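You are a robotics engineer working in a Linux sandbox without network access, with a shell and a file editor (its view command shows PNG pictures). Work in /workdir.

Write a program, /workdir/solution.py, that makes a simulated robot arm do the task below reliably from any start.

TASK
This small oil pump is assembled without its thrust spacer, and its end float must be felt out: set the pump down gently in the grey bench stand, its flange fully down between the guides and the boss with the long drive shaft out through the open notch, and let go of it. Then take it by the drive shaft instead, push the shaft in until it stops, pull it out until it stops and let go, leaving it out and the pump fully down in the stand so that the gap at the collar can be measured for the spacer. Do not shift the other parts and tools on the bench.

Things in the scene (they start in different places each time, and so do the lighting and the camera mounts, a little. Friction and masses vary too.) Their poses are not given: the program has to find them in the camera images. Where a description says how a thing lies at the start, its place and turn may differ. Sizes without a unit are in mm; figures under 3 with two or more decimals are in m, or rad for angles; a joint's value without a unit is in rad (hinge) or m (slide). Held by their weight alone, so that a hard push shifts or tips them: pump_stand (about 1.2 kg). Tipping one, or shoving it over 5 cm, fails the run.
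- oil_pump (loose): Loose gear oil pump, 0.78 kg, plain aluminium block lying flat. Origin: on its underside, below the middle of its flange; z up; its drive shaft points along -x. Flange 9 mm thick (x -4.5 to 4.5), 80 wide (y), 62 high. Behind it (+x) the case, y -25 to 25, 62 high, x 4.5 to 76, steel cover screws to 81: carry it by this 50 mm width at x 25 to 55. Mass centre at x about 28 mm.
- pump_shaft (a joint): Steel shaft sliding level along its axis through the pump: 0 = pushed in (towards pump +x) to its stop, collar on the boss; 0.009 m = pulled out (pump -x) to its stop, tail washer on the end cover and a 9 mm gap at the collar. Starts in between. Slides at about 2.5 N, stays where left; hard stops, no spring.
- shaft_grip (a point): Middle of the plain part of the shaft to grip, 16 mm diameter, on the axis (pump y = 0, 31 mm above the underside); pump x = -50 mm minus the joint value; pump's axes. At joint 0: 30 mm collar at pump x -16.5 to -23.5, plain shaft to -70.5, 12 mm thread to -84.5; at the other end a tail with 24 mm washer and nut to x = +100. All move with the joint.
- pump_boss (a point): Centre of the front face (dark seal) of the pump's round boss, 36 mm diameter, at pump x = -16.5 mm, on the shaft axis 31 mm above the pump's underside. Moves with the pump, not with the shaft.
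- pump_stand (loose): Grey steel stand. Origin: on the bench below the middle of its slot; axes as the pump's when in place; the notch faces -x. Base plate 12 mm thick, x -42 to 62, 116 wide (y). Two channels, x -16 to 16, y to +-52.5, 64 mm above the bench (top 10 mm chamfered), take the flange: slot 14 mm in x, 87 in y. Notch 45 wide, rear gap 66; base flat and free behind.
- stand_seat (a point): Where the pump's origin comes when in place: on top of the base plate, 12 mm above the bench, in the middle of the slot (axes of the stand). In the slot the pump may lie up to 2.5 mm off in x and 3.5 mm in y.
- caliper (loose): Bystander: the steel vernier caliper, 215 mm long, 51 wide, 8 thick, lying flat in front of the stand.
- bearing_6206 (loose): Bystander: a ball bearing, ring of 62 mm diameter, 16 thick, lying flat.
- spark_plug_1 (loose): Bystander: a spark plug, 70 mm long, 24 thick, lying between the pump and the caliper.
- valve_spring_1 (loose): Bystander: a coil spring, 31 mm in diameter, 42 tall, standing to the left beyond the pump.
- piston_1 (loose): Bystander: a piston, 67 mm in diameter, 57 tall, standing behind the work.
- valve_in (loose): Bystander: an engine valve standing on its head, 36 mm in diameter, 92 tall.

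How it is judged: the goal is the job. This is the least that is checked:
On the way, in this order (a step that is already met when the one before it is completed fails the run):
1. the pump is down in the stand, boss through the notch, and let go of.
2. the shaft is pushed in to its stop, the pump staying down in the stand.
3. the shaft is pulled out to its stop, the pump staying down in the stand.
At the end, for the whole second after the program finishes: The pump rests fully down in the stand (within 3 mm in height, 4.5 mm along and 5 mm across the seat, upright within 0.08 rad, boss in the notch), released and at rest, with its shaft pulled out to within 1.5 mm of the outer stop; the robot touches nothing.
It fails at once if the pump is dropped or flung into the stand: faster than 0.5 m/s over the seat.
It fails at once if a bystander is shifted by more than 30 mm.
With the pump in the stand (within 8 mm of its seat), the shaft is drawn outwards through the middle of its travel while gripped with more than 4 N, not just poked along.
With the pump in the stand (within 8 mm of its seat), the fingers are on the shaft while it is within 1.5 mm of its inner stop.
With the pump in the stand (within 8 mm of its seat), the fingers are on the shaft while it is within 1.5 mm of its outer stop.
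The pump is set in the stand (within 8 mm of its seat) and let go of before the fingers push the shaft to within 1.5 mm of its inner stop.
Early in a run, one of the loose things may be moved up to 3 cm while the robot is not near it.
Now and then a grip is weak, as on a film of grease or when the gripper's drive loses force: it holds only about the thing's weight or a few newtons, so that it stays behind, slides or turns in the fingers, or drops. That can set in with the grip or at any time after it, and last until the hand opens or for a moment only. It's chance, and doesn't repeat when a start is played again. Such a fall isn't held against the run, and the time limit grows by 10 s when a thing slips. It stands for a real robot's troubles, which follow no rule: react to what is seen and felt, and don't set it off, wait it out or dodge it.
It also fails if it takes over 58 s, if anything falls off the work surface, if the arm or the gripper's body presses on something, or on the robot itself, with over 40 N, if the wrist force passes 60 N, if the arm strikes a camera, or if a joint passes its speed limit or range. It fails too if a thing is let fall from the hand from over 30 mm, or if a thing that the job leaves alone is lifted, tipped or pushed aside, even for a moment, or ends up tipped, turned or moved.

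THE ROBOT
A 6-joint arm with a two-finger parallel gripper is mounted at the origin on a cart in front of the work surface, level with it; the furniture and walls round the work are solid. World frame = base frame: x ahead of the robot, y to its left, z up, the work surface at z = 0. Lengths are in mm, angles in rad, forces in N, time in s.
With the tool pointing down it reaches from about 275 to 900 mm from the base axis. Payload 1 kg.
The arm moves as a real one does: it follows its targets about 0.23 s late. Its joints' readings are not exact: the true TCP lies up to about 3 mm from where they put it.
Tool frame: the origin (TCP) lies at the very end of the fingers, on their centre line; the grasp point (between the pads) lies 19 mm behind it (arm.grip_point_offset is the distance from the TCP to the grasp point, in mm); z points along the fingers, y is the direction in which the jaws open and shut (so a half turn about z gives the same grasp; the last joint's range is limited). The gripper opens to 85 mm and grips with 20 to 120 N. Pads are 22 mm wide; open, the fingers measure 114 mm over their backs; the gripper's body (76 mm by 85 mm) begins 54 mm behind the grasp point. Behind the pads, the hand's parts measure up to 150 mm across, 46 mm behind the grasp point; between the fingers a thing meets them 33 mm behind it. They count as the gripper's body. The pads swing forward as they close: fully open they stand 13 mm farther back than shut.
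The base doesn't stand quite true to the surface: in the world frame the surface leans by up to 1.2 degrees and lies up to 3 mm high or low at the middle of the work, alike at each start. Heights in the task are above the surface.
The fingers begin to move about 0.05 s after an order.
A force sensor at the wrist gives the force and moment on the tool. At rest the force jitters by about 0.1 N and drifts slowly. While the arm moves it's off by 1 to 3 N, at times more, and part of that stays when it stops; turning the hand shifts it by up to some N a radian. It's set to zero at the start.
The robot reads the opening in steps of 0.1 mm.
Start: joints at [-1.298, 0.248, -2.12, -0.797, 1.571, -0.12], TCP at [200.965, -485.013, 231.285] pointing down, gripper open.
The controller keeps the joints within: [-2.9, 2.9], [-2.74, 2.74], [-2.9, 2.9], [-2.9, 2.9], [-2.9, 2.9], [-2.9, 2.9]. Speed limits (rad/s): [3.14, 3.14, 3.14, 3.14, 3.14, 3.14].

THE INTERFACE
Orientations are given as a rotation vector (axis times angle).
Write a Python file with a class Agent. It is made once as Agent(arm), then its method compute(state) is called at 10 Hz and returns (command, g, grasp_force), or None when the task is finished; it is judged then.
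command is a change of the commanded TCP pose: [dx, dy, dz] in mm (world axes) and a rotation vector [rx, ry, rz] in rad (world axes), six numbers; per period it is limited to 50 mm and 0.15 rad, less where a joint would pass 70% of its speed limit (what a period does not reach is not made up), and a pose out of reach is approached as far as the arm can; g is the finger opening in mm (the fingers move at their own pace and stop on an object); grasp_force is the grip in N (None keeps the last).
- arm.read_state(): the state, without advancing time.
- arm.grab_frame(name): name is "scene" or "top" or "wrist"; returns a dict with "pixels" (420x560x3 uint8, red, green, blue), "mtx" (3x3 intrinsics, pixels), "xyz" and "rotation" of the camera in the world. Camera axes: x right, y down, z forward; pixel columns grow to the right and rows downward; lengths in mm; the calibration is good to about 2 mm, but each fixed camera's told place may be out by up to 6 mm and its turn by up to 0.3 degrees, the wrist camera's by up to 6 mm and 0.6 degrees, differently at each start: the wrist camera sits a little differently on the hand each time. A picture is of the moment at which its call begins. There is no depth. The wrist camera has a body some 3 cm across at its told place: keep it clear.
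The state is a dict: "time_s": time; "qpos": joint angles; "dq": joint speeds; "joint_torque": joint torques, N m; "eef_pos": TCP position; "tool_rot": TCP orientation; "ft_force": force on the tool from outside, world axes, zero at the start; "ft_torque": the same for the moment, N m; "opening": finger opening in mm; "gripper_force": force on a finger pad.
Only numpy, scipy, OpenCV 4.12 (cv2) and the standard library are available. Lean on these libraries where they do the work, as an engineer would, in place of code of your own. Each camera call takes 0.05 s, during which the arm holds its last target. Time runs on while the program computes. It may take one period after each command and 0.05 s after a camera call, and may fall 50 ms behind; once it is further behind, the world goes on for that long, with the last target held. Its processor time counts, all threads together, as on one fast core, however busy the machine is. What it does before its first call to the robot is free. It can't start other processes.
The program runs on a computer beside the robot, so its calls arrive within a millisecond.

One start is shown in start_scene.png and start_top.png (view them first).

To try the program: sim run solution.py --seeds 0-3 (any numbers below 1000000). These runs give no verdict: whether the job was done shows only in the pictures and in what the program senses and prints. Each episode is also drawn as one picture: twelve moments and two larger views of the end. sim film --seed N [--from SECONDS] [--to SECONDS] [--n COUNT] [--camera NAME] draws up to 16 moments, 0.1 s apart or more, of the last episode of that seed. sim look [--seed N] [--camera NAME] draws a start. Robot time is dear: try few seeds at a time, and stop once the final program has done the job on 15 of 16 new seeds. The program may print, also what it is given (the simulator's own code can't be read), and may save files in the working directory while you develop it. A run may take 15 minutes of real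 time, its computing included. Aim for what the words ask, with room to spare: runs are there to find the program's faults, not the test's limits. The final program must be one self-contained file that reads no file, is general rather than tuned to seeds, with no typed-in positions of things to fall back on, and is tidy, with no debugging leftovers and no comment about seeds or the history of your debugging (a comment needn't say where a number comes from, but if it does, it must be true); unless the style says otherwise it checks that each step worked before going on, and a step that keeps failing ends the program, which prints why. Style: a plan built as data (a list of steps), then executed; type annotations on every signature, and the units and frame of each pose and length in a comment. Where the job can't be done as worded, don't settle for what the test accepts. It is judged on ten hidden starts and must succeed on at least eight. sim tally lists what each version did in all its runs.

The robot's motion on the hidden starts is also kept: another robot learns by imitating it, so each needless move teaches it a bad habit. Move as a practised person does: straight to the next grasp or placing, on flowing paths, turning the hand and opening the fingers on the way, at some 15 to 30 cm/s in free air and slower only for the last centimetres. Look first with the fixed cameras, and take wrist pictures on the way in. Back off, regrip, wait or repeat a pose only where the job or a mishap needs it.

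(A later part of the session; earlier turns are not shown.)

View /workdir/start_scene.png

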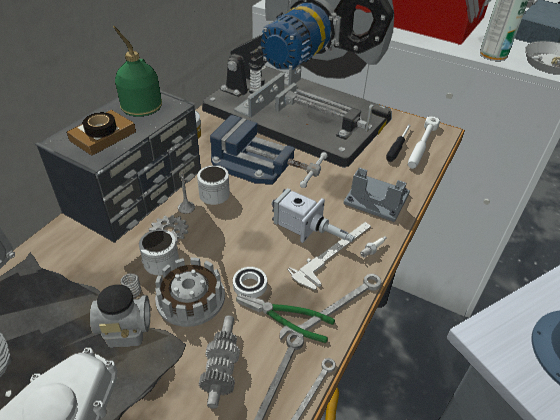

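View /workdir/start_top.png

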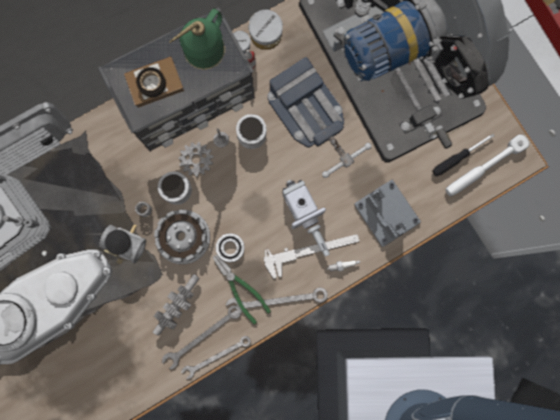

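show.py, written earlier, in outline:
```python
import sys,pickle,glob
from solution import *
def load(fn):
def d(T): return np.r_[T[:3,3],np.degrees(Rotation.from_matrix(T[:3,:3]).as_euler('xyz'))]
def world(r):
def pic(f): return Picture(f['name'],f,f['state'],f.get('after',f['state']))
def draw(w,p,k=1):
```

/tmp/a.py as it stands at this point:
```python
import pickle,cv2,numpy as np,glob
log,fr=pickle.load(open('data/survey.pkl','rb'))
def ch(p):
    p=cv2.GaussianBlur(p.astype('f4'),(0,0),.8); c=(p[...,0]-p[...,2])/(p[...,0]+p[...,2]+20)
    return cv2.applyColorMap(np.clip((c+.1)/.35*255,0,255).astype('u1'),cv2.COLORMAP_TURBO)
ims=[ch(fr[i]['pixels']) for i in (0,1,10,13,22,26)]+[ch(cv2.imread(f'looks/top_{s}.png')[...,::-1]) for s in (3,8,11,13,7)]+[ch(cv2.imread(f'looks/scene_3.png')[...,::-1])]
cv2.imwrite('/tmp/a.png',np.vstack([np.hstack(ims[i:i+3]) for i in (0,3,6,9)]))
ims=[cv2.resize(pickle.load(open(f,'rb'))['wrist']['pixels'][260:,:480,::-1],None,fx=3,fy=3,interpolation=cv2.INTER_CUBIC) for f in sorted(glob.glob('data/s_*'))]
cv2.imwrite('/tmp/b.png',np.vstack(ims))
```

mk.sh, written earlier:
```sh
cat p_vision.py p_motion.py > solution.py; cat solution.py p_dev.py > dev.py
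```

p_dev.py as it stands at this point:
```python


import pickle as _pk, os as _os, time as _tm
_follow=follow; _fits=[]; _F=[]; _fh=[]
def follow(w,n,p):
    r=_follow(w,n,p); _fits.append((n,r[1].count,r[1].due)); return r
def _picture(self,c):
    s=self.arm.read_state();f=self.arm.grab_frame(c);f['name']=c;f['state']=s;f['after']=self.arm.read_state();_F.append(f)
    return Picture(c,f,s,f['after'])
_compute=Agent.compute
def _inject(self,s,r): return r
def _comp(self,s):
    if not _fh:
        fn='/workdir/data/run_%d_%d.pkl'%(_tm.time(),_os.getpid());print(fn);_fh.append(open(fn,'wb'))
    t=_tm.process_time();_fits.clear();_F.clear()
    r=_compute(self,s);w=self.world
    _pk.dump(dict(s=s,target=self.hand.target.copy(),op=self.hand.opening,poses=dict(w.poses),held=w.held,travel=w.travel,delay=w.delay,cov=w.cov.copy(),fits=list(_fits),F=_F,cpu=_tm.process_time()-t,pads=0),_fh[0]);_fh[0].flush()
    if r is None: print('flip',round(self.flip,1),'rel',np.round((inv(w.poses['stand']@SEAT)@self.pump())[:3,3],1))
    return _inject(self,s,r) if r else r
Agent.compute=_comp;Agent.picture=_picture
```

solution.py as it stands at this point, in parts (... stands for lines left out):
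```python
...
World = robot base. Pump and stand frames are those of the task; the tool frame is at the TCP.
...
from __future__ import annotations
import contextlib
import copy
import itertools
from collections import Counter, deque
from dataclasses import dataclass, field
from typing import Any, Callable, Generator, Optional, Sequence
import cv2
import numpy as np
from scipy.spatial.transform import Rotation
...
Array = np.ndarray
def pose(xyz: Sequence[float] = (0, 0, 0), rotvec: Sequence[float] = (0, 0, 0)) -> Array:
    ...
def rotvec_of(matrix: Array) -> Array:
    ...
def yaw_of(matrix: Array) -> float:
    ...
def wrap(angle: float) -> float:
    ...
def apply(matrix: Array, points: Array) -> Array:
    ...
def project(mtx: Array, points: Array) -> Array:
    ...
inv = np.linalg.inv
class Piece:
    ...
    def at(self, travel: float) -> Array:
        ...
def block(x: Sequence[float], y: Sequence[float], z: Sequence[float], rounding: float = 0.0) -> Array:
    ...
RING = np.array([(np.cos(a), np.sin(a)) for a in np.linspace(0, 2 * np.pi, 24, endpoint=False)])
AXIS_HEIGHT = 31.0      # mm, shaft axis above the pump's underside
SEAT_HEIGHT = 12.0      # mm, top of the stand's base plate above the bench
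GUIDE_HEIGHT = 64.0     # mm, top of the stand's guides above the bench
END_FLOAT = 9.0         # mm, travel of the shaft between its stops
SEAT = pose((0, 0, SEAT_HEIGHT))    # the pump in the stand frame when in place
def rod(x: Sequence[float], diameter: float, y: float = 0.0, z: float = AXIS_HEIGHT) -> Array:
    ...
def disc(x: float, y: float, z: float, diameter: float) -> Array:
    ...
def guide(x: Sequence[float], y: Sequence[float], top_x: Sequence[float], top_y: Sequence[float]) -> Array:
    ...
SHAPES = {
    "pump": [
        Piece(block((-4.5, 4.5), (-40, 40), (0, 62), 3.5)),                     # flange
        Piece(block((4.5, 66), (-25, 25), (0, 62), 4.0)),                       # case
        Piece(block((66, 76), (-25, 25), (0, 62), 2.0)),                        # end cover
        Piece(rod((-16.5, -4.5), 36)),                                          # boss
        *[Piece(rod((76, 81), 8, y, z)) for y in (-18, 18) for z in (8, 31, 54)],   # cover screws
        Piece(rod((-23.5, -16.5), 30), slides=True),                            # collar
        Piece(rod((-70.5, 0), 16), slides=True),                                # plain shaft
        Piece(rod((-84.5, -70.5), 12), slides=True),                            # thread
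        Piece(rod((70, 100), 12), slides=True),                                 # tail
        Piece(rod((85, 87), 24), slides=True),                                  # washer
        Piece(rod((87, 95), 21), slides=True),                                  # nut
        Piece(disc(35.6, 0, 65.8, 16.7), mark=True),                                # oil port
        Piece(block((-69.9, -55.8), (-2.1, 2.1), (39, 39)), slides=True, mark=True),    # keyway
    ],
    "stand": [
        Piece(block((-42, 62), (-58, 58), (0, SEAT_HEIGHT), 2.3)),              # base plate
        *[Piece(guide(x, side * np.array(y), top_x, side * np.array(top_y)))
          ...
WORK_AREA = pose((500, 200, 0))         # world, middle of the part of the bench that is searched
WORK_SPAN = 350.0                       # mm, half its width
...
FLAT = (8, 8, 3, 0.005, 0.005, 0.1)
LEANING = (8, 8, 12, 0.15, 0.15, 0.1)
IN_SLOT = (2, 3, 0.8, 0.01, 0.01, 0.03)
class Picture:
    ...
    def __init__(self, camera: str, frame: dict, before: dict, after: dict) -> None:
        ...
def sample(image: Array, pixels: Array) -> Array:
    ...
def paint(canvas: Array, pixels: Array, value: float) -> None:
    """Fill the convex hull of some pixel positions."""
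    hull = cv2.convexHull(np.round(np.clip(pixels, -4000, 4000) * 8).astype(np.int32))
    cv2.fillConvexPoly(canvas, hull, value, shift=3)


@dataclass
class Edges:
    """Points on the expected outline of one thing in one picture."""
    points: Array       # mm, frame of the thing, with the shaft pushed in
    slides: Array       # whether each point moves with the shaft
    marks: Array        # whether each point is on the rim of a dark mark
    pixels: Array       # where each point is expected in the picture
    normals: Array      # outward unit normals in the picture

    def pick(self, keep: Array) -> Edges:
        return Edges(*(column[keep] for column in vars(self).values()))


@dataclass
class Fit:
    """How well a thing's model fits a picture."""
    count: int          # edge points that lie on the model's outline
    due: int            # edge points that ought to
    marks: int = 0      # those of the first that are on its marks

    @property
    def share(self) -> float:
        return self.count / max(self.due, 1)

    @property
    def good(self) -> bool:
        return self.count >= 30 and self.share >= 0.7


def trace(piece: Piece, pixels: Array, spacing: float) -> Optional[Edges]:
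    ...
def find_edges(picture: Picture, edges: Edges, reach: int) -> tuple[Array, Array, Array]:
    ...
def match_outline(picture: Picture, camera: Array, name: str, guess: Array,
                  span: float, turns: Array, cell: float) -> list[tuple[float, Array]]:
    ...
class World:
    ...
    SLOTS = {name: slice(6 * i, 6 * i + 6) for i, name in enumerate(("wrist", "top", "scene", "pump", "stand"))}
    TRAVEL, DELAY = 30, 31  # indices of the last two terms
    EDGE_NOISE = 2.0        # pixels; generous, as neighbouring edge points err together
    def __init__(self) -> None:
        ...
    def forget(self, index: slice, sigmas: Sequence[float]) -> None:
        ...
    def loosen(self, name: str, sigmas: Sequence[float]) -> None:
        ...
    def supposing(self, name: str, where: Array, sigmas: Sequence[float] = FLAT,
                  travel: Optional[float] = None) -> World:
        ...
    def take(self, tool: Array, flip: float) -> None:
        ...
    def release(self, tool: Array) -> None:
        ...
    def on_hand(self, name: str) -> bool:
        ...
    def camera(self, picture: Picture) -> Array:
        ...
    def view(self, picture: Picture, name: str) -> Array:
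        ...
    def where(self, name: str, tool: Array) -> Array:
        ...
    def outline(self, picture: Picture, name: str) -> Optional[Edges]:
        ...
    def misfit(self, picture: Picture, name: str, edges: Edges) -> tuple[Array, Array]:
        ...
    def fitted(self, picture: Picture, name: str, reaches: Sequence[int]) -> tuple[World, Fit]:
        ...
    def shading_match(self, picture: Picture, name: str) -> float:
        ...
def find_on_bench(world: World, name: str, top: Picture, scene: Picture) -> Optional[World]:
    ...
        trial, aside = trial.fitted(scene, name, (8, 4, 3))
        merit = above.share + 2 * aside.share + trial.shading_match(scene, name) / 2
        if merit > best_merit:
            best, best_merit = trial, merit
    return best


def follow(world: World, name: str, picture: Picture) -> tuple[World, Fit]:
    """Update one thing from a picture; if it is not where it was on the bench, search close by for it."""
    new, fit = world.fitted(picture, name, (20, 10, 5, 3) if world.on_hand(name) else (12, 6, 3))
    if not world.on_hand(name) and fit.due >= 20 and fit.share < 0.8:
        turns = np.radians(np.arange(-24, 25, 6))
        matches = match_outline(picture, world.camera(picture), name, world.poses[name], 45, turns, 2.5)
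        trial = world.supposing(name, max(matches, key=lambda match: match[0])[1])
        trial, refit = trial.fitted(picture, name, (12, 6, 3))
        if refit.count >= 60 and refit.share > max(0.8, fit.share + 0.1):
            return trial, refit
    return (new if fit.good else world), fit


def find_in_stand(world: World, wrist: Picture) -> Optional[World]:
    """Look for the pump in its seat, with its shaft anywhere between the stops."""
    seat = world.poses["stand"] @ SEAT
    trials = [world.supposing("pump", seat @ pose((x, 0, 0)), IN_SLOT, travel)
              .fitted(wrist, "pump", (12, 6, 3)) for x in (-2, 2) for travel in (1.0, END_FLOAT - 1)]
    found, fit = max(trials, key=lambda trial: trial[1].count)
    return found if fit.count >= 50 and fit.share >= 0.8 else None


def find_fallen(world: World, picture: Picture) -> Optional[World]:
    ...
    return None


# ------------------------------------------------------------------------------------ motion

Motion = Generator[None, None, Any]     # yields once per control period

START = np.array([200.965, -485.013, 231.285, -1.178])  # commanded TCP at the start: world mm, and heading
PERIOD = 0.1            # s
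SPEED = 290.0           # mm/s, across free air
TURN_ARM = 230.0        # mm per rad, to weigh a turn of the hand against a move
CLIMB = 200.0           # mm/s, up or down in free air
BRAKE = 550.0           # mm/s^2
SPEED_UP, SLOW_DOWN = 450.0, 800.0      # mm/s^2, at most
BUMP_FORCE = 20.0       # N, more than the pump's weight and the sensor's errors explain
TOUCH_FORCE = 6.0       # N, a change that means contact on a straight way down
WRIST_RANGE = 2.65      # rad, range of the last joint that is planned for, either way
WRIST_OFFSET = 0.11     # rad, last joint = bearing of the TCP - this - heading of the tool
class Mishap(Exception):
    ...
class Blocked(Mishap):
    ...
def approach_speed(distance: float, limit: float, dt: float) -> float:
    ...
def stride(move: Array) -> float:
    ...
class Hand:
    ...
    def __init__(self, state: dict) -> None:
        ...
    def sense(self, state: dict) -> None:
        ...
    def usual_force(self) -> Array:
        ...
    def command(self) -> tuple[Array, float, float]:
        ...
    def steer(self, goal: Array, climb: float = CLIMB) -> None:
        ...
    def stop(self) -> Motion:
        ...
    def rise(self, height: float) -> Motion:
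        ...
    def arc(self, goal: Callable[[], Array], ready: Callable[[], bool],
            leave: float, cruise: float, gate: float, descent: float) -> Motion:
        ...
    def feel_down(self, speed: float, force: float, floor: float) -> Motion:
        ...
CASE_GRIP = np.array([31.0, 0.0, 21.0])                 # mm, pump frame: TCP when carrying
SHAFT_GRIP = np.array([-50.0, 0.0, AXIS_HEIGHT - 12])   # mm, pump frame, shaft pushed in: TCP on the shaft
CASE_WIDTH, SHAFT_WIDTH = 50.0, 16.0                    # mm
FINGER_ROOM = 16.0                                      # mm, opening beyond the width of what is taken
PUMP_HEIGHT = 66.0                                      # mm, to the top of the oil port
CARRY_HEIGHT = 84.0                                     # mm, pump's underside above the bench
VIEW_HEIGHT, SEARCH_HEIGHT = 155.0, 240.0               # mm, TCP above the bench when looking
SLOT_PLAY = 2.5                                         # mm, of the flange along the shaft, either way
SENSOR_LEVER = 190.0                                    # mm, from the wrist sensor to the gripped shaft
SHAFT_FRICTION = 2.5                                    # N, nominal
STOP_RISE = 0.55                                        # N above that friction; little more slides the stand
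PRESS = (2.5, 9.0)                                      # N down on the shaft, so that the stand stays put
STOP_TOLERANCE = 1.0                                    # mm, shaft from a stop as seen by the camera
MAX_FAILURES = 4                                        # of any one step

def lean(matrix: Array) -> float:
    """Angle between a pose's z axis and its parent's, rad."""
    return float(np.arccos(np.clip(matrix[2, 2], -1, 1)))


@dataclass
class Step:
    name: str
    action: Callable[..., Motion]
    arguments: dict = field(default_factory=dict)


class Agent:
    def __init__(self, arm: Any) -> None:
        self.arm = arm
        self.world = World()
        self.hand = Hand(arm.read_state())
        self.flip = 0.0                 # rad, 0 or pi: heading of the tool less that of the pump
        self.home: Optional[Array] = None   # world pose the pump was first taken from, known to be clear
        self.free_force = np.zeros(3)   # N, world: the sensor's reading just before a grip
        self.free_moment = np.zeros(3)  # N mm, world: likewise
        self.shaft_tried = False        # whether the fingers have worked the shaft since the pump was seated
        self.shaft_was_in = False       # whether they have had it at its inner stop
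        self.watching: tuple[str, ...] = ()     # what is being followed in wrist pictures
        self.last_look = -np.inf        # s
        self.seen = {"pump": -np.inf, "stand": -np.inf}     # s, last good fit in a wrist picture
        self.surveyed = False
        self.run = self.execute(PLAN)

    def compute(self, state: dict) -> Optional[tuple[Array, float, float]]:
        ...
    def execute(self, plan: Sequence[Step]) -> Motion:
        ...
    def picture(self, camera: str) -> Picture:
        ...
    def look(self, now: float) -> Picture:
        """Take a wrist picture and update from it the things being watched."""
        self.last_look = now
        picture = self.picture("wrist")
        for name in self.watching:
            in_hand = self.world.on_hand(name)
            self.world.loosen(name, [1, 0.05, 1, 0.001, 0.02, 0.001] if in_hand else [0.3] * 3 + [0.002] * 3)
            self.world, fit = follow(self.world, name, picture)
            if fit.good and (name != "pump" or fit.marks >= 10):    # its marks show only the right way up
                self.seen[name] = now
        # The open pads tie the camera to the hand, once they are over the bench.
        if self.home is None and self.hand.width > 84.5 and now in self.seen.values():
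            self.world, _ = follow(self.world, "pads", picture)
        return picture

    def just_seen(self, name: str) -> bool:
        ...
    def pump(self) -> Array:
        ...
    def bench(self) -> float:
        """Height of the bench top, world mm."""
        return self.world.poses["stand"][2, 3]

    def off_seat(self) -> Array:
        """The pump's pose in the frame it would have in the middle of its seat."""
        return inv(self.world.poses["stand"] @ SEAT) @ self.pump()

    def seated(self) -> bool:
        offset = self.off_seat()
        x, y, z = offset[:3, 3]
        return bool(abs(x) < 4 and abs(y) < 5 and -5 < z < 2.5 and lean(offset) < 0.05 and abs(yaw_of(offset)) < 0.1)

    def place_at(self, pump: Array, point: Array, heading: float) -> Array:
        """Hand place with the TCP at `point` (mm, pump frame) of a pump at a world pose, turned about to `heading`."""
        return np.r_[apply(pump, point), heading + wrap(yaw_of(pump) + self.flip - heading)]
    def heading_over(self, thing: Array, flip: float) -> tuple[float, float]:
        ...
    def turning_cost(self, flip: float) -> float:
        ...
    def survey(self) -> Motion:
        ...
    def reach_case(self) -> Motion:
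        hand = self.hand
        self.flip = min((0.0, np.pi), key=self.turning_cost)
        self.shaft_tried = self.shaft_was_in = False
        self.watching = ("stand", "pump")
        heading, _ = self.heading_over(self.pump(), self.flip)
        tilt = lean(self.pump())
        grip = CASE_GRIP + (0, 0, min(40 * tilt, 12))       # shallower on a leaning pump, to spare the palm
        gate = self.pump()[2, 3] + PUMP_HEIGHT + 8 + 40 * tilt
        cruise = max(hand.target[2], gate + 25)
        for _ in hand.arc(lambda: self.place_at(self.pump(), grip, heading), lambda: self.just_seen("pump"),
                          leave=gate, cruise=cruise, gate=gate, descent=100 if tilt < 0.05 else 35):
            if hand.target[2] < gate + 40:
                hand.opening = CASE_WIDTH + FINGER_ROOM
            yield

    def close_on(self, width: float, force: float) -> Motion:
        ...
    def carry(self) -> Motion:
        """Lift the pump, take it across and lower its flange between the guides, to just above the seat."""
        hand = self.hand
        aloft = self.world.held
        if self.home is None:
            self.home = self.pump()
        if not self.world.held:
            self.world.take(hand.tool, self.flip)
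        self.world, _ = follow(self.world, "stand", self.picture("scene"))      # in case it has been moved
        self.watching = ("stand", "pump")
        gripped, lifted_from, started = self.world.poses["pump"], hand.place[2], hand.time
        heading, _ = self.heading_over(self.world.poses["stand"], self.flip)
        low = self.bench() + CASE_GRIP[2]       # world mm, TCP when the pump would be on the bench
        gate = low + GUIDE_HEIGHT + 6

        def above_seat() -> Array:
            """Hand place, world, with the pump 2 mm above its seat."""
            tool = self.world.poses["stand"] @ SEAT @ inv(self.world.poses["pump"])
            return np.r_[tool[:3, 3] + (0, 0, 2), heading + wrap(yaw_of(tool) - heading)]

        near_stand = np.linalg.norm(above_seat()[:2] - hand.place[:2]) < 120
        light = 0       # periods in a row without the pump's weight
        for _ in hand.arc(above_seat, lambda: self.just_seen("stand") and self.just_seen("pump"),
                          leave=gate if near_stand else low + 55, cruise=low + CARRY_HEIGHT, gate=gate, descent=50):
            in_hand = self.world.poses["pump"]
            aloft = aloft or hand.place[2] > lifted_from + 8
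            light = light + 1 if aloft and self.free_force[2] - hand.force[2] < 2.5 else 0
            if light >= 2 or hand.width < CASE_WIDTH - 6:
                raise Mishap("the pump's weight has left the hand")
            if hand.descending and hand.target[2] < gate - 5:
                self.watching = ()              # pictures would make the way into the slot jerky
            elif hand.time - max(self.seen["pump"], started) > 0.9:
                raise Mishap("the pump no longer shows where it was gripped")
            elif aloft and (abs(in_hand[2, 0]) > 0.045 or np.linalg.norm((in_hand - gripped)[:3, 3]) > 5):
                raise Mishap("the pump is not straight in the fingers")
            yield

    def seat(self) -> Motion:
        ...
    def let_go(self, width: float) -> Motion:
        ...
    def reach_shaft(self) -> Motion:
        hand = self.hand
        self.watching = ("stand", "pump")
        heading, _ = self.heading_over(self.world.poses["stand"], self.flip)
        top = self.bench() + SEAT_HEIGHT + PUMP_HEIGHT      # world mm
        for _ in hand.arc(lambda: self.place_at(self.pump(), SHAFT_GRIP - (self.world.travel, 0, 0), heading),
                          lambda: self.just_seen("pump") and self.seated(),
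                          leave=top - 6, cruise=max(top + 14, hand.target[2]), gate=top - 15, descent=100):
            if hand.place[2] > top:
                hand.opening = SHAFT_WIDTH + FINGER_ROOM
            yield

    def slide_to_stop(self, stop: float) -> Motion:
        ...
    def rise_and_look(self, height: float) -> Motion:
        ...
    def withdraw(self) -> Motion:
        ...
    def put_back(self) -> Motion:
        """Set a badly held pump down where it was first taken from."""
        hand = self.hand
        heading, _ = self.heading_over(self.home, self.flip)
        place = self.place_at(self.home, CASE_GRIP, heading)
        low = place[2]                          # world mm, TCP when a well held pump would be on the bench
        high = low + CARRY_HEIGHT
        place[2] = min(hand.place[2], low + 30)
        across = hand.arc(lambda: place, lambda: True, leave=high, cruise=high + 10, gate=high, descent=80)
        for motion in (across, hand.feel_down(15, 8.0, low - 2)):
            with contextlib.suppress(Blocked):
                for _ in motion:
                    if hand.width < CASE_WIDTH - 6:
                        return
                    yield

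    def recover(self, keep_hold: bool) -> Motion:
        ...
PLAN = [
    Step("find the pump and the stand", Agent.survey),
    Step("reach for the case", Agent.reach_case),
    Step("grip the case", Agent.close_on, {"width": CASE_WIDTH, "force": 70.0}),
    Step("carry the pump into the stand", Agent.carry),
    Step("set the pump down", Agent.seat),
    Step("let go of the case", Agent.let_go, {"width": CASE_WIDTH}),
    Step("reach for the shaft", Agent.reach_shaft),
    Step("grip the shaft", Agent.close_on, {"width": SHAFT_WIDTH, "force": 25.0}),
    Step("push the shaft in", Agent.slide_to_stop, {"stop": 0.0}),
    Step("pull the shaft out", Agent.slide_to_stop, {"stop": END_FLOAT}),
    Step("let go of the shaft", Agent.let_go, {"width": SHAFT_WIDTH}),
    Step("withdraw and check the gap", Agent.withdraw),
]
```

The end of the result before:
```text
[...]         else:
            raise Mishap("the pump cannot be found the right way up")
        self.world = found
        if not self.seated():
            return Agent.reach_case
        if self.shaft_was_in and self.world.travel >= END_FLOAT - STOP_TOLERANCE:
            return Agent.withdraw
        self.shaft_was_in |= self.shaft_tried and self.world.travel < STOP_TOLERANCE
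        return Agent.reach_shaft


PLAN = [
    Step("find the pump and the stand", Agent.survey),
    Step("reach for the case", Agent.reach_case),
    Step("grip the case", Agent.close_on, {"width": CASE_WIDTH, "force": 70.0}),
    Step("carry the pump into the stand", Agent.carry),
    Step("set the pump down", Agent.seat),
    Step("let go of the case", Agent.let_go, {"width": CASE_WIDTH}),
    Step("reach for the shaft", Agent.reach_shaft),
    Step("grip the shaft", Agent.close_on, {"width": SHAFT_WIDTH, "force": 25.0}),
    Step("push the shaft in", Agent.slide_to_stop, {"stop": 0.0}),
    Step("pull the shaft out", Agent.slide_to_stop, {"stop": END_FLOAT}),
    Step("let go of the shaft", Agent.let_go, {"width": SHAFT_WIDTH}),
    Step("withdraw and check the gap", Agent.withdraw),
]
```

```bash
cd /workdir; sim run dev.py --seeds 13,300,301,302 | grep -v drawn; cat > summ.py <<'E'
from show import *
for fn in sorted(glob.glob('data/run_*'))[-int(sys.argv[1]):]:
    L=load(fn);P=np.array([r['s']['eef_pos'] for r in L]);t=np.array([r['s']['time_s'] for r in L]);v=np.linalg.norm(P[3:]-P[:-3],axis=1)/(t[3:]-t[:-3])
    sh=[r for r in L if 13<r['s']['opening']<17]
    print(fn,'vmax %.0f'%v.max(),'q6 %.2f'%max(abs(r['s']['qpos'][5]) for r in L),'cpu %.0f'%(1e3*max(r['cpu'] for r in L[1:])))
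    if sh:
        print('  stand moved',d(inv(sh[0]['poses']['stand'])@L[-1]['poses']['stand'])[[0,1,5]],'rel at grip',d(inv(sh[0]['poses']['stand']@SEAT)@sh[0]['poses']['pump']))
        A=sh[0]['poses']['stand'][:3,:3]
        print('  x ',np.array([(r['s']['eef_pos']-sh[0]['s']['eef_pos'])@A[:,0] for r in sh]));print('  Fx',np.array([r['s']['ft_force']@A[:,0] for r in sh]));print('  Fz',np.array([r['s']['ft_force'][2] for r in sh]))
E
python summ.py 4
```

```text
seed 13: ran (24.7 s, 0.4 s of it while the program computed)
  peaks (forces smoothed over 0.04 s; joint_speed as a share of its limit): {'wrist_N': 26.68, 'joint_speed': 0.36}
  printed:
    /workdir/data/run_1799223204_5782.pkl
      0.0 s  find the pump and the stand
      0.0 s  reach for the case
      4.8 s  grip the case
      5.4 s  carry the pump into the stand
      9.1 s  could not carry the pump into the stand: something is in the way
     10.1 s  carry the pump into the stand
     11.4 s  could not carry the pump into the stand: the place to come down on is not seen as it should be
     12.3 s  carry the pump into the stand
     13.7 s  could not carry the pump into the stand: something is in the way
     14.7 s  carry the pump into the stand
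     16.0 s  could not carry the pump into the stand: the place to come down on is not seen as it should be
    Giving up: could not carry the pump into the stand in 4 tries: the place to come down on is not seen as it should be
    flip 0.0 rel [-174.5    6.1  -12.9]
seed 300: ran (17.28 s, 0.28 s of it while the program computed)
  peaks (forces smoothed over 0.04 s; joint_speed as a share of its limit): {'wrist_N': 10.73, 'joint_speed': 0.26}
  printed:
    /workdir/data/run_1799223204_5781.pkl
      0.0 s  find the pump and the stand
      0.0 s  reach for the case
      5.0 s  grip the case
      5.4 s  carry the pump into the stand
      8.9 s  set the pump down
      9.6 s  let go of the case
      9.7 s  reach for the shaft
     11.4 s  grip the shaft
     12.0 s  push the shaft in
     13.1 s  pull the shaft out
     14.6 s  let go of the shaft
     14.7 s  withdraw and check the gap
    Done: the pump is seated, with a gap of 9.1 mm seen at the collar
    flip 0.0 rel [-1.9  1.3  0.1]
seed 301: ran (20.93 s, 0.48 s of it while the program computed)
  peaks (forces smoothed over 0.04 s; joint_speed as a share of its limit): {'wrist_N': 10.31, 'joint_speed': 0.3}
  printed:
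    /workdir/data/run_1799223204_5783.pkl
      0.0 s  find the pump and the stand
      0.0 s  reach for the case
      4.8 s  grip the case
      5.2 s  carry the pump into the stand
      5.9 s  could not carry the pump into the stand: the pump's weight has left the hand
      7.5 s  reach for the case
      9.0 s  grip the case
      9.4 s  carry the pump into the stand
     12.7 s  set the pump down
     13.3 s  let go of the case
     13.4 s  reach for the shaft
     15.1 s  grip the shaft
     15.7 s  push the shaft in
     16.7 s  pull the shaft out
     18.2 s  let go of the shaft
     18.3 s  withdraw and check the gap
    Done: the pump is seated, with a gap of 9.6 mm seen at the collar
    flip 0.0 rel [-1.2  0.9  0.1]
seed 302: ran (17.19 s, 0.24 s of it while the program computed)
  peaks (forces smoothed over 0.04 s; joint_speed as a share of its limit): {'wrist_N': 11.65, 'joint_speed': 0.28}
  printed:
    /workdir/data/run_1799223204_5785.pkl
      0.0 s  find the pump and the stand
      0.0 s  reach for the case
      4.8 s  grip the case
      5.3 s  carry the pump into the stand
      8.8 s  set the pump down
      9.5 s  let go of the case
      9.6 s  reach for the shaft
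     11.3 s  grip the shaft
     11.9 s  push the shaft in
     12.9 s  pull the shaft out
     14.5 s  let go of the shaft
     14.6 s  withdraw and check the gap
    Done: the pump is seated, with a gap of 9.2 mm seen at the collar
    flip 0.0 rel [-2.   1.1  0.3]
4 run
data/run_1799223204_5781.pkl vmax 296 q6 1.45 cpu 56
  stand moved [-0.1 -0.5  0.3] rel at grip [ 0.2  1.1 -0.6  0.3  0.5  0.0]
  x  [ 0.0 -0.0 -0.0 -0.1 -0.1  0.4  1.5  3.4  5.4  6.6  6.6  7.5  8.0  8.5  8.7  8.7  8.8  8.5  6.5  3.7  1.7 -0.4 -2.2 -3.9 -5.1 -5.3 -5.4 -6.7]
  Fx [-0.0 -0.0 -0.2 -0.4 -0.6 -1.9 -2.1 -2.8 -2.4 -2.7 -4.7 -4.6 -5.0 -4.9 -4.2 -3.6 -1.6  2.0  2.1  1.6  2.6  2.8  2.6  2.9  3.0  4.2  5.6  4.3]
  Fz [1.3 3.5 4.2 5.0 5.2 5.3 4.6 4.4 5.0 4.7 4.7 5.7 6.1 6.1 5.7 5.6 4.3 2.7 3.1 4.6 4.4 4.6 4.9 5.3 5.2 4.2 3.7 3.9]
data/run_1799223204_5782.pkl vmax 321 q6 1.42 cpu 158
data/run_1799223204_5783.pkl vmax 293 q6 1.26 cpu 138
  stand moved [ 0.3 -0.5  0.1] rel at grip [ 0.5  1.2 -0.1  0.3  0.4 -0.2]
  x  [ 0.0 -0.0 -0.1 -0.1 -0.0  0.4  1.4  3.2  5.4  7.0  7.0  7.8  8.1  8.3  8.3  8.3  8.2  6.2  3.5  1.2 -0.8 -2.6 -4.2 -5.4 -5.6 -5.7 -6.3]
  Fx [-0.2 -0.6 -1.0 -1.4 -1.5 -2.3 -2.7 -2.5 -2.8 -3.4 -6.1 -6.0 -6.3 -5.9 -4.2 -1.1  2.0  2.0  2.6  2.7  2.7  3.2  2.7  3.0  4.2  5.7  5.4]
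  Fz [1.8 3.9 4.8 5.3 5.6 5.2 4.5 2.6 0.9 2.5 4.4 5.8 6.6 6.2 5.5 3.7 2.2 3.3 4.0 4.1 4.6 4.6 4.5 4.0 4.2 3.9 3.8]
data/run_1799223204_5785.pkl vmax 310 q6 1.13 cpu 51
  stand moved [-0.3 -0.4  0.1] rel at grip [ 0.7  1.7 -0.3  0.4  0.6 -0.0]
  x  [ 0.0 -0.0 -0.0  0.1  0.3  0.9  2.3  4.3  6.2  7.1  7.9  8.3  8.9  9.1  9.1  9.1  9.1  7.4  4.9  2.4  0.6 -0.9 -2.3 -3.5 -4.6 -4.9 -5.3 -6.6]
  Fx [-0.3 -0.8 -1.2 -1.6 -1.4 -2.3 -3.1 -3.0 -3.1 -4.7 -4.8 -5.6 -5.2 -4.5 -3.7 -1.7  1.2  1.8  2.5  2.4  2.5  2.1  2.2  2.4  2.4  3.9  5.1  4.2]
  Fz [1.3 3.8 5.0 5.5 5.2 4.5 3.2 2.7 2.9 5.7 7.1 7.9 7.9 7.2 7.0 5.5 3.6 4.1 4.5 5.4 5.3 5.7 5.4 5.1 5.2 4.4 3.9 4.2]
```

```bash
cd /workdir; python show.py 5783 5.1 6.1 | cut -c1-150;  python show.py 5782 7 13 | grep -v 'F \['; python - <<'E'
from show import *
for fn in sorted(glob.glob('data/run_*'))[-17:]:
    L=load(fn);o=[]
    for r in L:
        w=world(r)
        if r['held'] and r['fits']:
            rel=inv(w.poses['stand']@SEAT)@w.where('pump',pose(r['s']['eef_pos'],r['s']['tool_rot']))
            if np.hypot(*rel[:2,3])<30: o.append(' '.join('%d/%d'%f[1:] for f in r['fits']))
    print(fn[-8:],o[:4])
E
```

View /tmp/a.png

```text
 5.15 [422.8 336.7  22.0]    1 e [ 1.0 -1.8 -2.0] F [1.6 0.4 0.9] My -0.00 o 49.2 g 79 
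 5.25 [423.0 336.7  21.9]    1 e [ 0.9 -1.9  2.5] F [ 1.7 -0.3  5.7] My -0.25 o 49.2 g 79 12ms
       [('stand', 45, 45)] 0 pump [-32.3   0.0  22.8 180.0  -0.5   0.0] stand [447.6 106.1  -0.4   0.2  -0.1 -58.7] tr 5.1 dl 2 rel [-226.2   71.2  -1
 5.40 [423.0 336.4  21.6]    1 e [ 0.7 -1.7 19.7] F [-0.5  2.3  2.8] My 0.17 o 49.7 g 29 24ms
       [('stand', 0, 0), ('pump', 116, 138)] 0 pump [ -32.1    0.1   22.7 -179.9   -0.8   -0.2] stand [448.0 109.1  -0.2   0.2  -0.1 -58.5] tr 5.1 dl 
 5.55 [422.4 335.9  21.5]    1 e [ 0.6 -0.9 35.6] F [-0.3  2.2 -0.9] My 0.24 o 49.7 g 21 
 5.65 [420.5 334.7  25.8]    1 e [ 0.6  1.3 51.2] F [-0.1  0.4 -3.0] My -0.05 o 49.7 g 18 
 5.75 [422.1 334.7  39.5]    1 e [ 9.2 -3.7 58.2] F [ 2.0  0.6 -2.3] My 0.00 o 49.7 g 11 23ms
       [('stand', 0, 0), ('pump', 12, 81)] 0 pump [ -32.1    0.1   22.7 -179.9   -0.8   -0.2] stand [448.0 109.1  -0.2   0.2  -0.1 -58.5] tr 5.1 dl 2 
 5.90 [423.4 335.4  63.8]    1 e [ 29.9 -13.6  48.2] F [2.6 1.5 0.3] My 0.15 o 42.1 g 0 
 6.00 [422.1 333.2  77.6]    0 e [ 33.9 -13.5  36.0] F [-0.6  0.2 -0.7] My -0.06 o 26.3 g 0 
 6.10 [424.6 323.3  94.4]   -2 e [ 24.2 -10.5  19.3] F [-0.0  0.2  1.2] My -0.03 o 10.1 g 0 
       [('stand', 142, 145), ('pump', 101, 111)] 0 pump [ -31.4    0.1   22.3 -180.0   -0.8   -0.2] stand [557.2 194.2   1.0   0.3   0.1 -71.1] tr 5.6 dl 0 rel [-83.4  -6.9  69.3  -0.6   1.2  48.2]
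       [('stand', 109, 113), ('pump', 82, 94)] 0 pump [-31.4   0.1  22.2 180.0  -0.8  -0.2] stand [557.1 194.2   0.8   0.3   0.1 -71.2] tr 5.6 dl 0 rel [-43.0  -4.8  69.7  -0.8   0.9  23.1]
       [('stand', 73, 83), ('pump', 88, 98)] 0 pump [-31.3   0.1  22.3 180.0  -0.7  -0.2] stand [557.0 194.2   0.7   0.3   0.1 -71.2] tr 5.6 dl 0 rel [-8.9 -2.0 69.7 -0.7  0.6  4.4]
       [('stand', 46, 58)] 0 pump [-31.3   0.1  22.2 180.0  -0.7  -0.2] stand [557.1 194.3   0.9   0.3   0.1 -71.2] tr 5.6 dl 0 rel [ 0.3  5.0 67.4 -0.1  0.6 -0.0]
       [('stand', 15, 61), ('pump', 95, 116)] 0 pump [-31.4   0.1  22.3 180.0  -0.8  -0.2] stand [557.1 194.3   0.9   0.3   0.1 -71.2] tr 5.7 dl 0 rel [-0.0  3.5 69.3 -0.4  0.7 -0.0]
       [('stand', 16, 62), ('pump', 101, 119)] 0 pump [-31.3   0.1  22.3 180.0  -0.7  -0.3] stand [557.1 194.3   0.9   0.3   0.1 -71.2] tr 5.7 dl 0 rel [-0.1  1.2 63.6 -0.2  0.5  0.0]
       [('stand', 19, 61), ('pump', 100, 117)] 0 pump [-31.3   0.1  22.3 180.0  -0.7  -0.3] stand [557.1 194.3   0.9   0.3   0.1 -71.2] tr 5.7 dl 0 rel [-0.2  0.6 58.3 -0.3  0.5  0.0]
       [('stand', 33, 66), ('pump', 99, 119)] 0 pump [-31.3   0.1  22.3 180.0  -0.7  -0.3] stand [557.1 194.3   0.9   0.3   0.1 -71.2] tr 5.7 dl 0 rel [-0.3  0.1 57.1 -0.3  0.5  0.0]
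       [('stand', 49, 57)] 0 pump [-31.4   0.1  22.3 180.0  -0.7  -0.3] stand [557.3 194.4   1.1   0.3   0.1 -71.2] tr 5.7 dl 0 rel [-0.5 -1.1 68.0 -0.4  0.6  0.0]
       [('stand', 25, 61), ('pump', 96, 116)] 0 pump [-31.4   0.1  22.3 180.0  -0.7  -0.3] stand [557.3 194.4   1.1   0.3   0.1 -71.2] tr 5.7 dl 0 rel [-0.4 -0.8 69.3 -0.4  0.5  0.0]
       [('stand', 45, 62), ('pump', 95, 118)] 0 pump [-31.2   0.1  22.2 180.0  -0.7  -0.3] stand [559.2 195.3   0.9   0.3   0.1 -71.1] tr 5.7 dl 0 rel [ 0.1 -2.1 61.2 -0.4  0.5 -0.1]
2243.pkl ['61/68 131/143']
2360.pkl ['72/86 88/100', '78/85 85/94', '58/64 96/115', '78/84 82/89']
2361.pkl ['103/106 168/173', '116/123 161/163']
2362.pkl ['0/23 154/158', '123/133 160/163', '80/80 194/195', '109/120 166/167']
5414.pkl ['81/83 195/197', '112/123 161/164']
5415.pkl ['96/103 188/191', '108/115 176/179']
5416.pkl ['60/74 103/120']
5418.pkl ['71/82 109/127']
5551.pkl []
5552.pkl []
5601.pkl ['72/85 98/117']
5602.pkl ['105/115 173/177']
5653.pkl ['76/82 101/117', '59/63 118/141']
5781.pkl ['58/69 113/127']
5782.pkl ['73/83 88/98', '46/58', '15/61 95/116', '16/62 101/119']
5783.pkl ['81/92 84/105', '57/63 96/135']
5785.pkl ['74/84 95/112']
```

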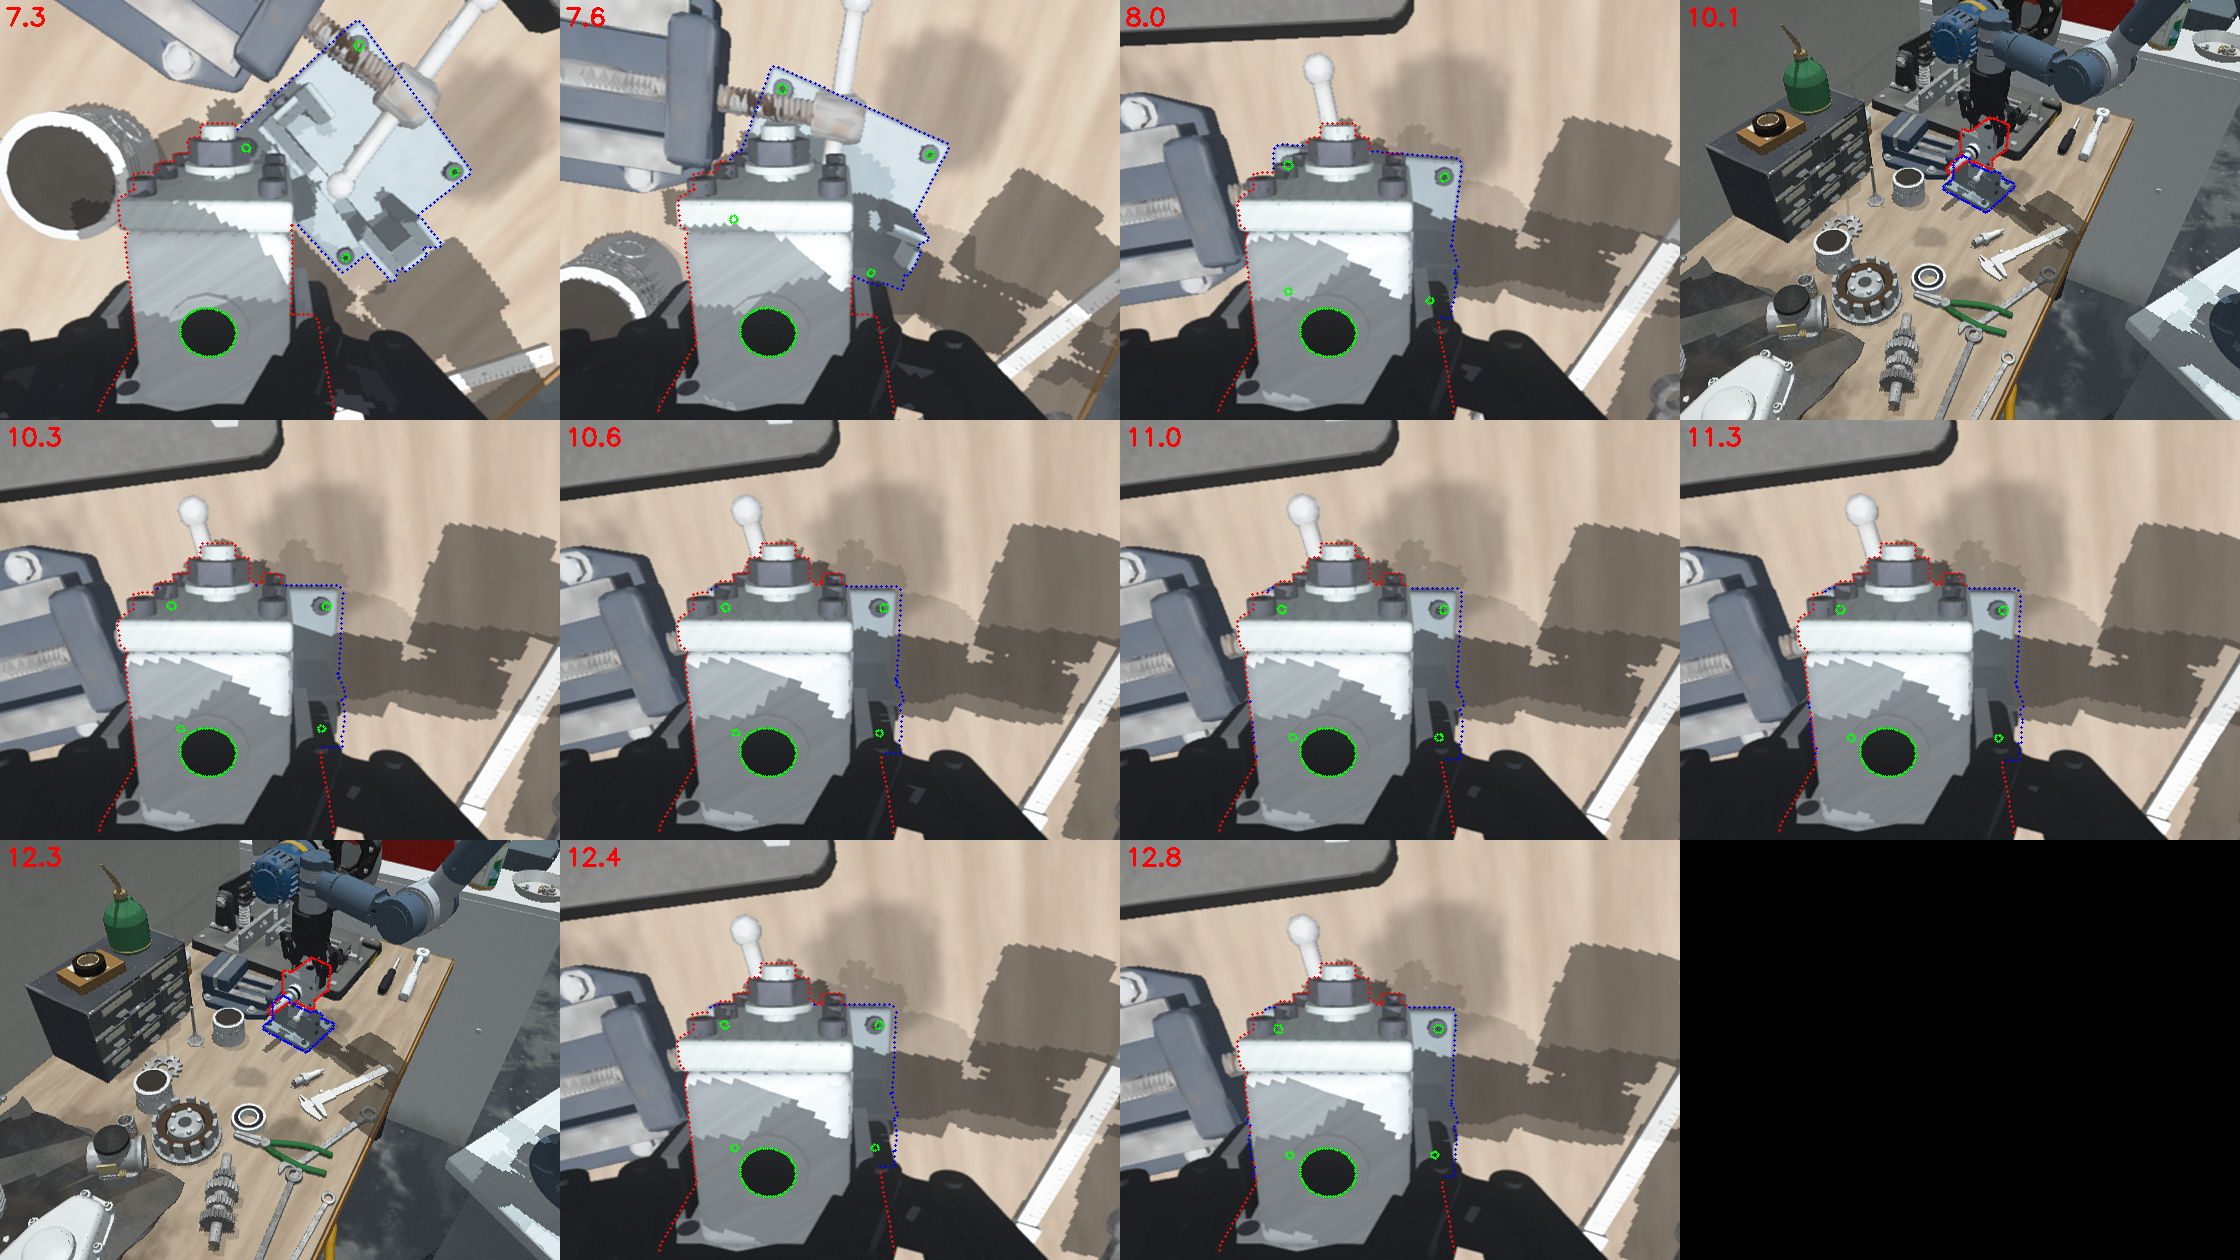

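```bash
cd /workdir; python - <<'E'
def sub(s,a,b):
    assert s.count(a)==1,(s.count(a),a); return s.replace(a,b)
s=open('p_vision.py').read()
s=sub(s,'''
    @property
    def good(self) -> bool:
        return self.count >= 30 and self.share >= 0.7
''','')
a=s.index("def follow(");b=s.index("def find_in_stand(")
s=s[:a]+'''def follow(world: World, name: str, picture: Picture) -> tuple[World, Optional[Fit]]:
    """Update one thing from a picture, searching close by if it has been moved on the bench.

    Returns the world unchanged, and no fit, if the thing does not show.
    """
    on_hand = world.on_hand(name)
    new, fit = world.fitted(picture, name, (20, 10, 5, 3) if on_hand else (12, 6, 3))
    if not on_hand and fit.due >= 20 and fit.share < 0.8:
        turns = np.radians(np.arange(-24, 25, 6))
        matches = match_outline(picture, world.camera(picture), name, world.poses[name], 45, turns, 2.5)
        guesses = (world.poses[name], max(matches, key=lambda match: match[0])[1])      # world
        trials = [world.supposing(name, guess).fitted(picture, name, (12, 6, 3)) for guess in guesses]
        moved, refit = max(trials, key=lambda trial: trial[1].count)
        if refit.count >= 50 and refit.share > max(0.8, fit.share + 0.1):
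            return moved, refit
    needed = 0.6 if on_hand and name == "pump" else 0.7     # the fingers spoil part of a held pump's outline
    return (new, fit) if fit.count >= 30 and fit.share >= needed else (world, None)


'''+s[b:]
open('p_vision.py','w').write(s)
s=open('p_motion.py').read()
s=sub(s,"if fit.good and (name","if fit and (name")
s=sub(s,"        self.surveyed = False\n","        self.surveyed = False           # whether the fixed cameras have found both things\n")
s=sub(s,"# commanded TCP at the start: world mm, and heading","# the arm's start: TCP in world mm, heading in rad")
s=sub(s,'''        grip = CASE_GRIP + (0, 0, min(40 * tilt, 12))       # shallower on a leaning pump, to spare the palm
        gate = self.pump()[2, 3] + PUMP_HEIGHT + 8 + 40 * tilt
        cruise = max(hand.target[2], gate + 25)
''','''        grip = CASE_GRIP + (0, 0, min(40 * tilt, 12))           # mm, pump frame; shallower if it leans
        gate = self.pump()[2, 3] + PUMP_HEIGHT + 8 + 40 * tilt  # world mm, TCP just above the pump
        cruise = max(hand.target[2], gate + 25)                 # world mm
''')
s=sub(s,'''        gripped, lifted_from, started = self.world.poses["pump"], hand.place[2], hand.time
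''','''        gripped = self.world.poses["pump"]      # tool frame
        lifted_from, started = hand.place[2], hand.time     # world mm, s
''')
s=sub(s,"        gate = low + GUIDE_HEIGHT + 6\n","        gate = low + GUIDE_HEIGHT + 6           # world mm, TCP with the flange just above the guides\n")
s=sub(s,'''            in_hand = self.world.poses["pump"]
''','''            in_hand = self.world.poses["pump"]  # tool frame
''')
s=sub(s,"        high = low + CARRY_HEIGHT\n","        high = low + CARRY_HEIGHT               # world mm\n")
s=sub(s,"        place = self.place_at(self.home, CASE_GRIP, heading)\n","        place = self.place_at(self.home, CASE_GRIP, heading)    # world\n")
s=sub(s,"# world mm\n        for _ in hand.arc(lambda: self.place_at(self.pump(), SHAFT","# world mm, top of the seated pump\n        for _ in hand.arc(lambda: self.place_at(self.pump(), SHAFT")
for n,doc in dict(survey="Find both things with the fixed cameras.",reach_case="Go straight to the case, turning the hand and narrowing the fingers on the way.",seat="Lower the pump until the base plate takes its weight.",reach_shaft="Step over the flange to the shaft, checking on the way that the pump is seated.",withdraw="Lift the hand clear, and see that the pump is still seated with its shaft right out.").items():
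    s=sub(s,"    def %s(self) -> Motion:\n"%n,'    def %s(self) -> Motion:\n        """%s"""\n'%(n,doc))
s=sub(s,"    def seated(self) -> bool:\n",'    def seated(self) -> bool:\n        """Whether the pump is down in the slot, within its play (mm and rad, seat frame)."""\n')
s=sub(s,"class Step:\n",'class Step:\n    """One line of the plan: a method of the Agent, and its arguments (mm and N)."""\n')
open('p_motion.py','w').write(s)
s=open('p_dev.py').read().replace("_fits.append((n,r[1].count,r[1].due))","_fits.append((n,r[1].count,r[1].due) if r[1] else (n,0,0))");open('p_dev.py','w').write(s)
E
sh mk.sh; python - <<'E'
from show import *
for k in('5783','5781','5785','5653'):
  print(k)
  for r in load(glob.glob('data/run_*_%s.pkl'%k)[0]):
    if r['F'] and (1.8<r['s']['time_s']<6.5 or r['s']['time_s']>15) and k=='5783' or r['F'] and 4.3<r['s']['time_s']<6: print('%.1f'%r['s']['time_s'],r['fits'],d(r['poses']['wrist']),d(r['poses']['pump']))
E
sed -n '1,/^# -* motion/p' solution.py | awk 'length>120' ; awk 'length>120' solution.py; python -m pyflakes solution.py
```

```text
5783
2.1 [('stand', 22, 54), ('pump', 0, 0)] [0.0 0.0 0.0 0.0 0.0 0.0] [401.9 321.5  -0.5   0.0  -0.0   2.1]
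2.5 [('stand', 110, 118), ('pump', 0, 0), ('pads', 23, 41)] [ 2.7 -0.4  1.1 -0.0  0.2 -0.1] [402.6 323.3  -0.2   0.0  -0.0   2.1]
2.9 [('stand', 124, 129), ('pump', 6, 28), ('pads', 14, 45)] [ 3.1 -0.3 -0.5  0.0  0.5 -0.1] [402.0 323.0  -0.5   0.0  -0.0   2.1]
3.2 [('stand', 136, 145), ('pump', 93, 106), ('pads', 23, 29)] [ 3.0 -1.0 -1.1  0.0  0.6 -0.1] [390.0 335.7  -1.4   0.1  -0.0   0.6]
3.6 [('stand', 130, 130), ('pump', 161, 170), ('pads', 26, 57)] [ 2.5 -1.3 -0.8  0.1  0.6 -0.1] [390.5 334.2  -1.0   0.2   0.0   0.7]
4.0 [('stand', 61, 61), ('pump', 150, 173)] [ 2.8 -1.4 -1.0  0.1  0.6 -0.1] [390.8 334.5  -1.0   0.2   0.1   0.7]
4.3 [('stand', 22, 22), ('pump', 146, 170)] [ 2.8 -1.2 -1.0  0.1  0.6 -0.1] [390.8 334.6  -1.0   0.2   0.2   0.7]
4.7 [('stand', 0, 0), ('pump', 129, 156)] [ 2.9 -1.2 -0.9  0.1  0.6 -0.1] [390.8 334.5  -1.1   0.2   0.2   0.7]
5.2 [('stand', 45, 45)] [ 2.9 -1.2 -0.9  0.1  0.6 -0.1] [-32.3   0.0  22.8 180.0  -0.5   0.0]
5.4 [('stand', 0, 0), ('pump', 116, 138)] [-0.5 -1.1 -1.0  0.1  0.7 -0.2] [ -32.1    0.1   22.7 -179.9   -0.8   -0.2]
5.8 [('stand', 0, 0), ('pump', 12, 81)] [-0.5 -1.1 -1.0  0.1  0.7 -0.2] [ -32.1    0.1   22.7 -179.9   -0.8   -0.2]
19.5 [('stand', 137, 141)] [-0.7 -2.8 -1.9  0.2  0.7 -0.2] [449.3 110.9  11.2  -0.2  -0.2 -58.6]
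5781
4.6 [('stand', 6, 7), ('pump', 192, 221)] [ 0.1 -2.3  0.6  0.1 -0.0 -0.4] [610.3 344.3  -0.3   0.1   0.2  -4.8]
4.9 [('stand', 0, 0), ('pump', 158, 180)] [ 0.1 -2.2  0.6  0.1 -0.0 -0.4] [610.3 344.3  -0.2   0.1   0.2  -4.8]
5.4 [('stand', 74, 76)] [ 0.0 -2.3  0.7  0.1 -0.0 -0.4] [-32.3   0.0  23.1 180.0  -0.4   0.0]
5.5 [('stand', 0, 0), ('pump', 142, 157)] [-3.1 -2.3  0.6  0.1  0.0 -0.5] [ -31.5    0.1   22.8 -179.9   -0.6   -0.1]
5.9 [('stand', 0, 0), ('pump', 140, 156)] [-3.2 -2.4  0.6  0.1  0.0 -0.5] [ -31.3    0.1   22.8 -179.9   -0.5   -0.1]
5785
4.6 [('stand', 0, 0), ('pump', 177, 195)] [ 0.7 -5.1 -1.2  0.2  0.3 -0.4] [477.4 365.2  -0.7   0.1   0.2  14.5]
5.3 [('stand', 52, 53)] [ 0.7 -5.2 -1.2  0.2  0.3 -0.4] [-32.1   0.0  22.5 180.0  -0.4   0.0]
5.4 [('stand', 0, 0), ('pump', 137, 164)] [-1.3 -5.4 -1.3  0.2  0.3 -0.5] [ -31.6    0.1   22.5 -180.0   -0.6   -0.0]
5.8 [('stand', 0, 0), ('pump', 139, 163)] [-1.3 -5.5 -1.3  0.2  0.3 -0.5] [ -31.4    0.1   22.5 -180.0   -0.6   -0.0]
5653
4.6 [('stand', 0, 0), ('pump', 193, 209)] [-1.5 -0.4  5.2  0.1  0.6 -0.3] [549.6 289.8  -0.9   0.1   0.3  22.4]
5.3 [('stand', 81, 86)] [-1.5 -0.4  5.2  0.1  0.6 -0.3] [-31.9  -0.0  21.9 180.0  -0.4   0.0]
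5.5 [('stand', 0, 0), ('pump', 138, 167)] [-1.5 -0.4  5.2  0.0  0.6 -0.3] [ -31.7    0.0   22.0 -180.0   -0.6   -0.2]
5.8 [('stand', 0, 0), ('pump', 137, 165)] [-1.5 -0.4  5.2  0.0  0.6 -0.3] [ -31.5    0.0   22.1 -180.0   -0.5   -0.2]
```

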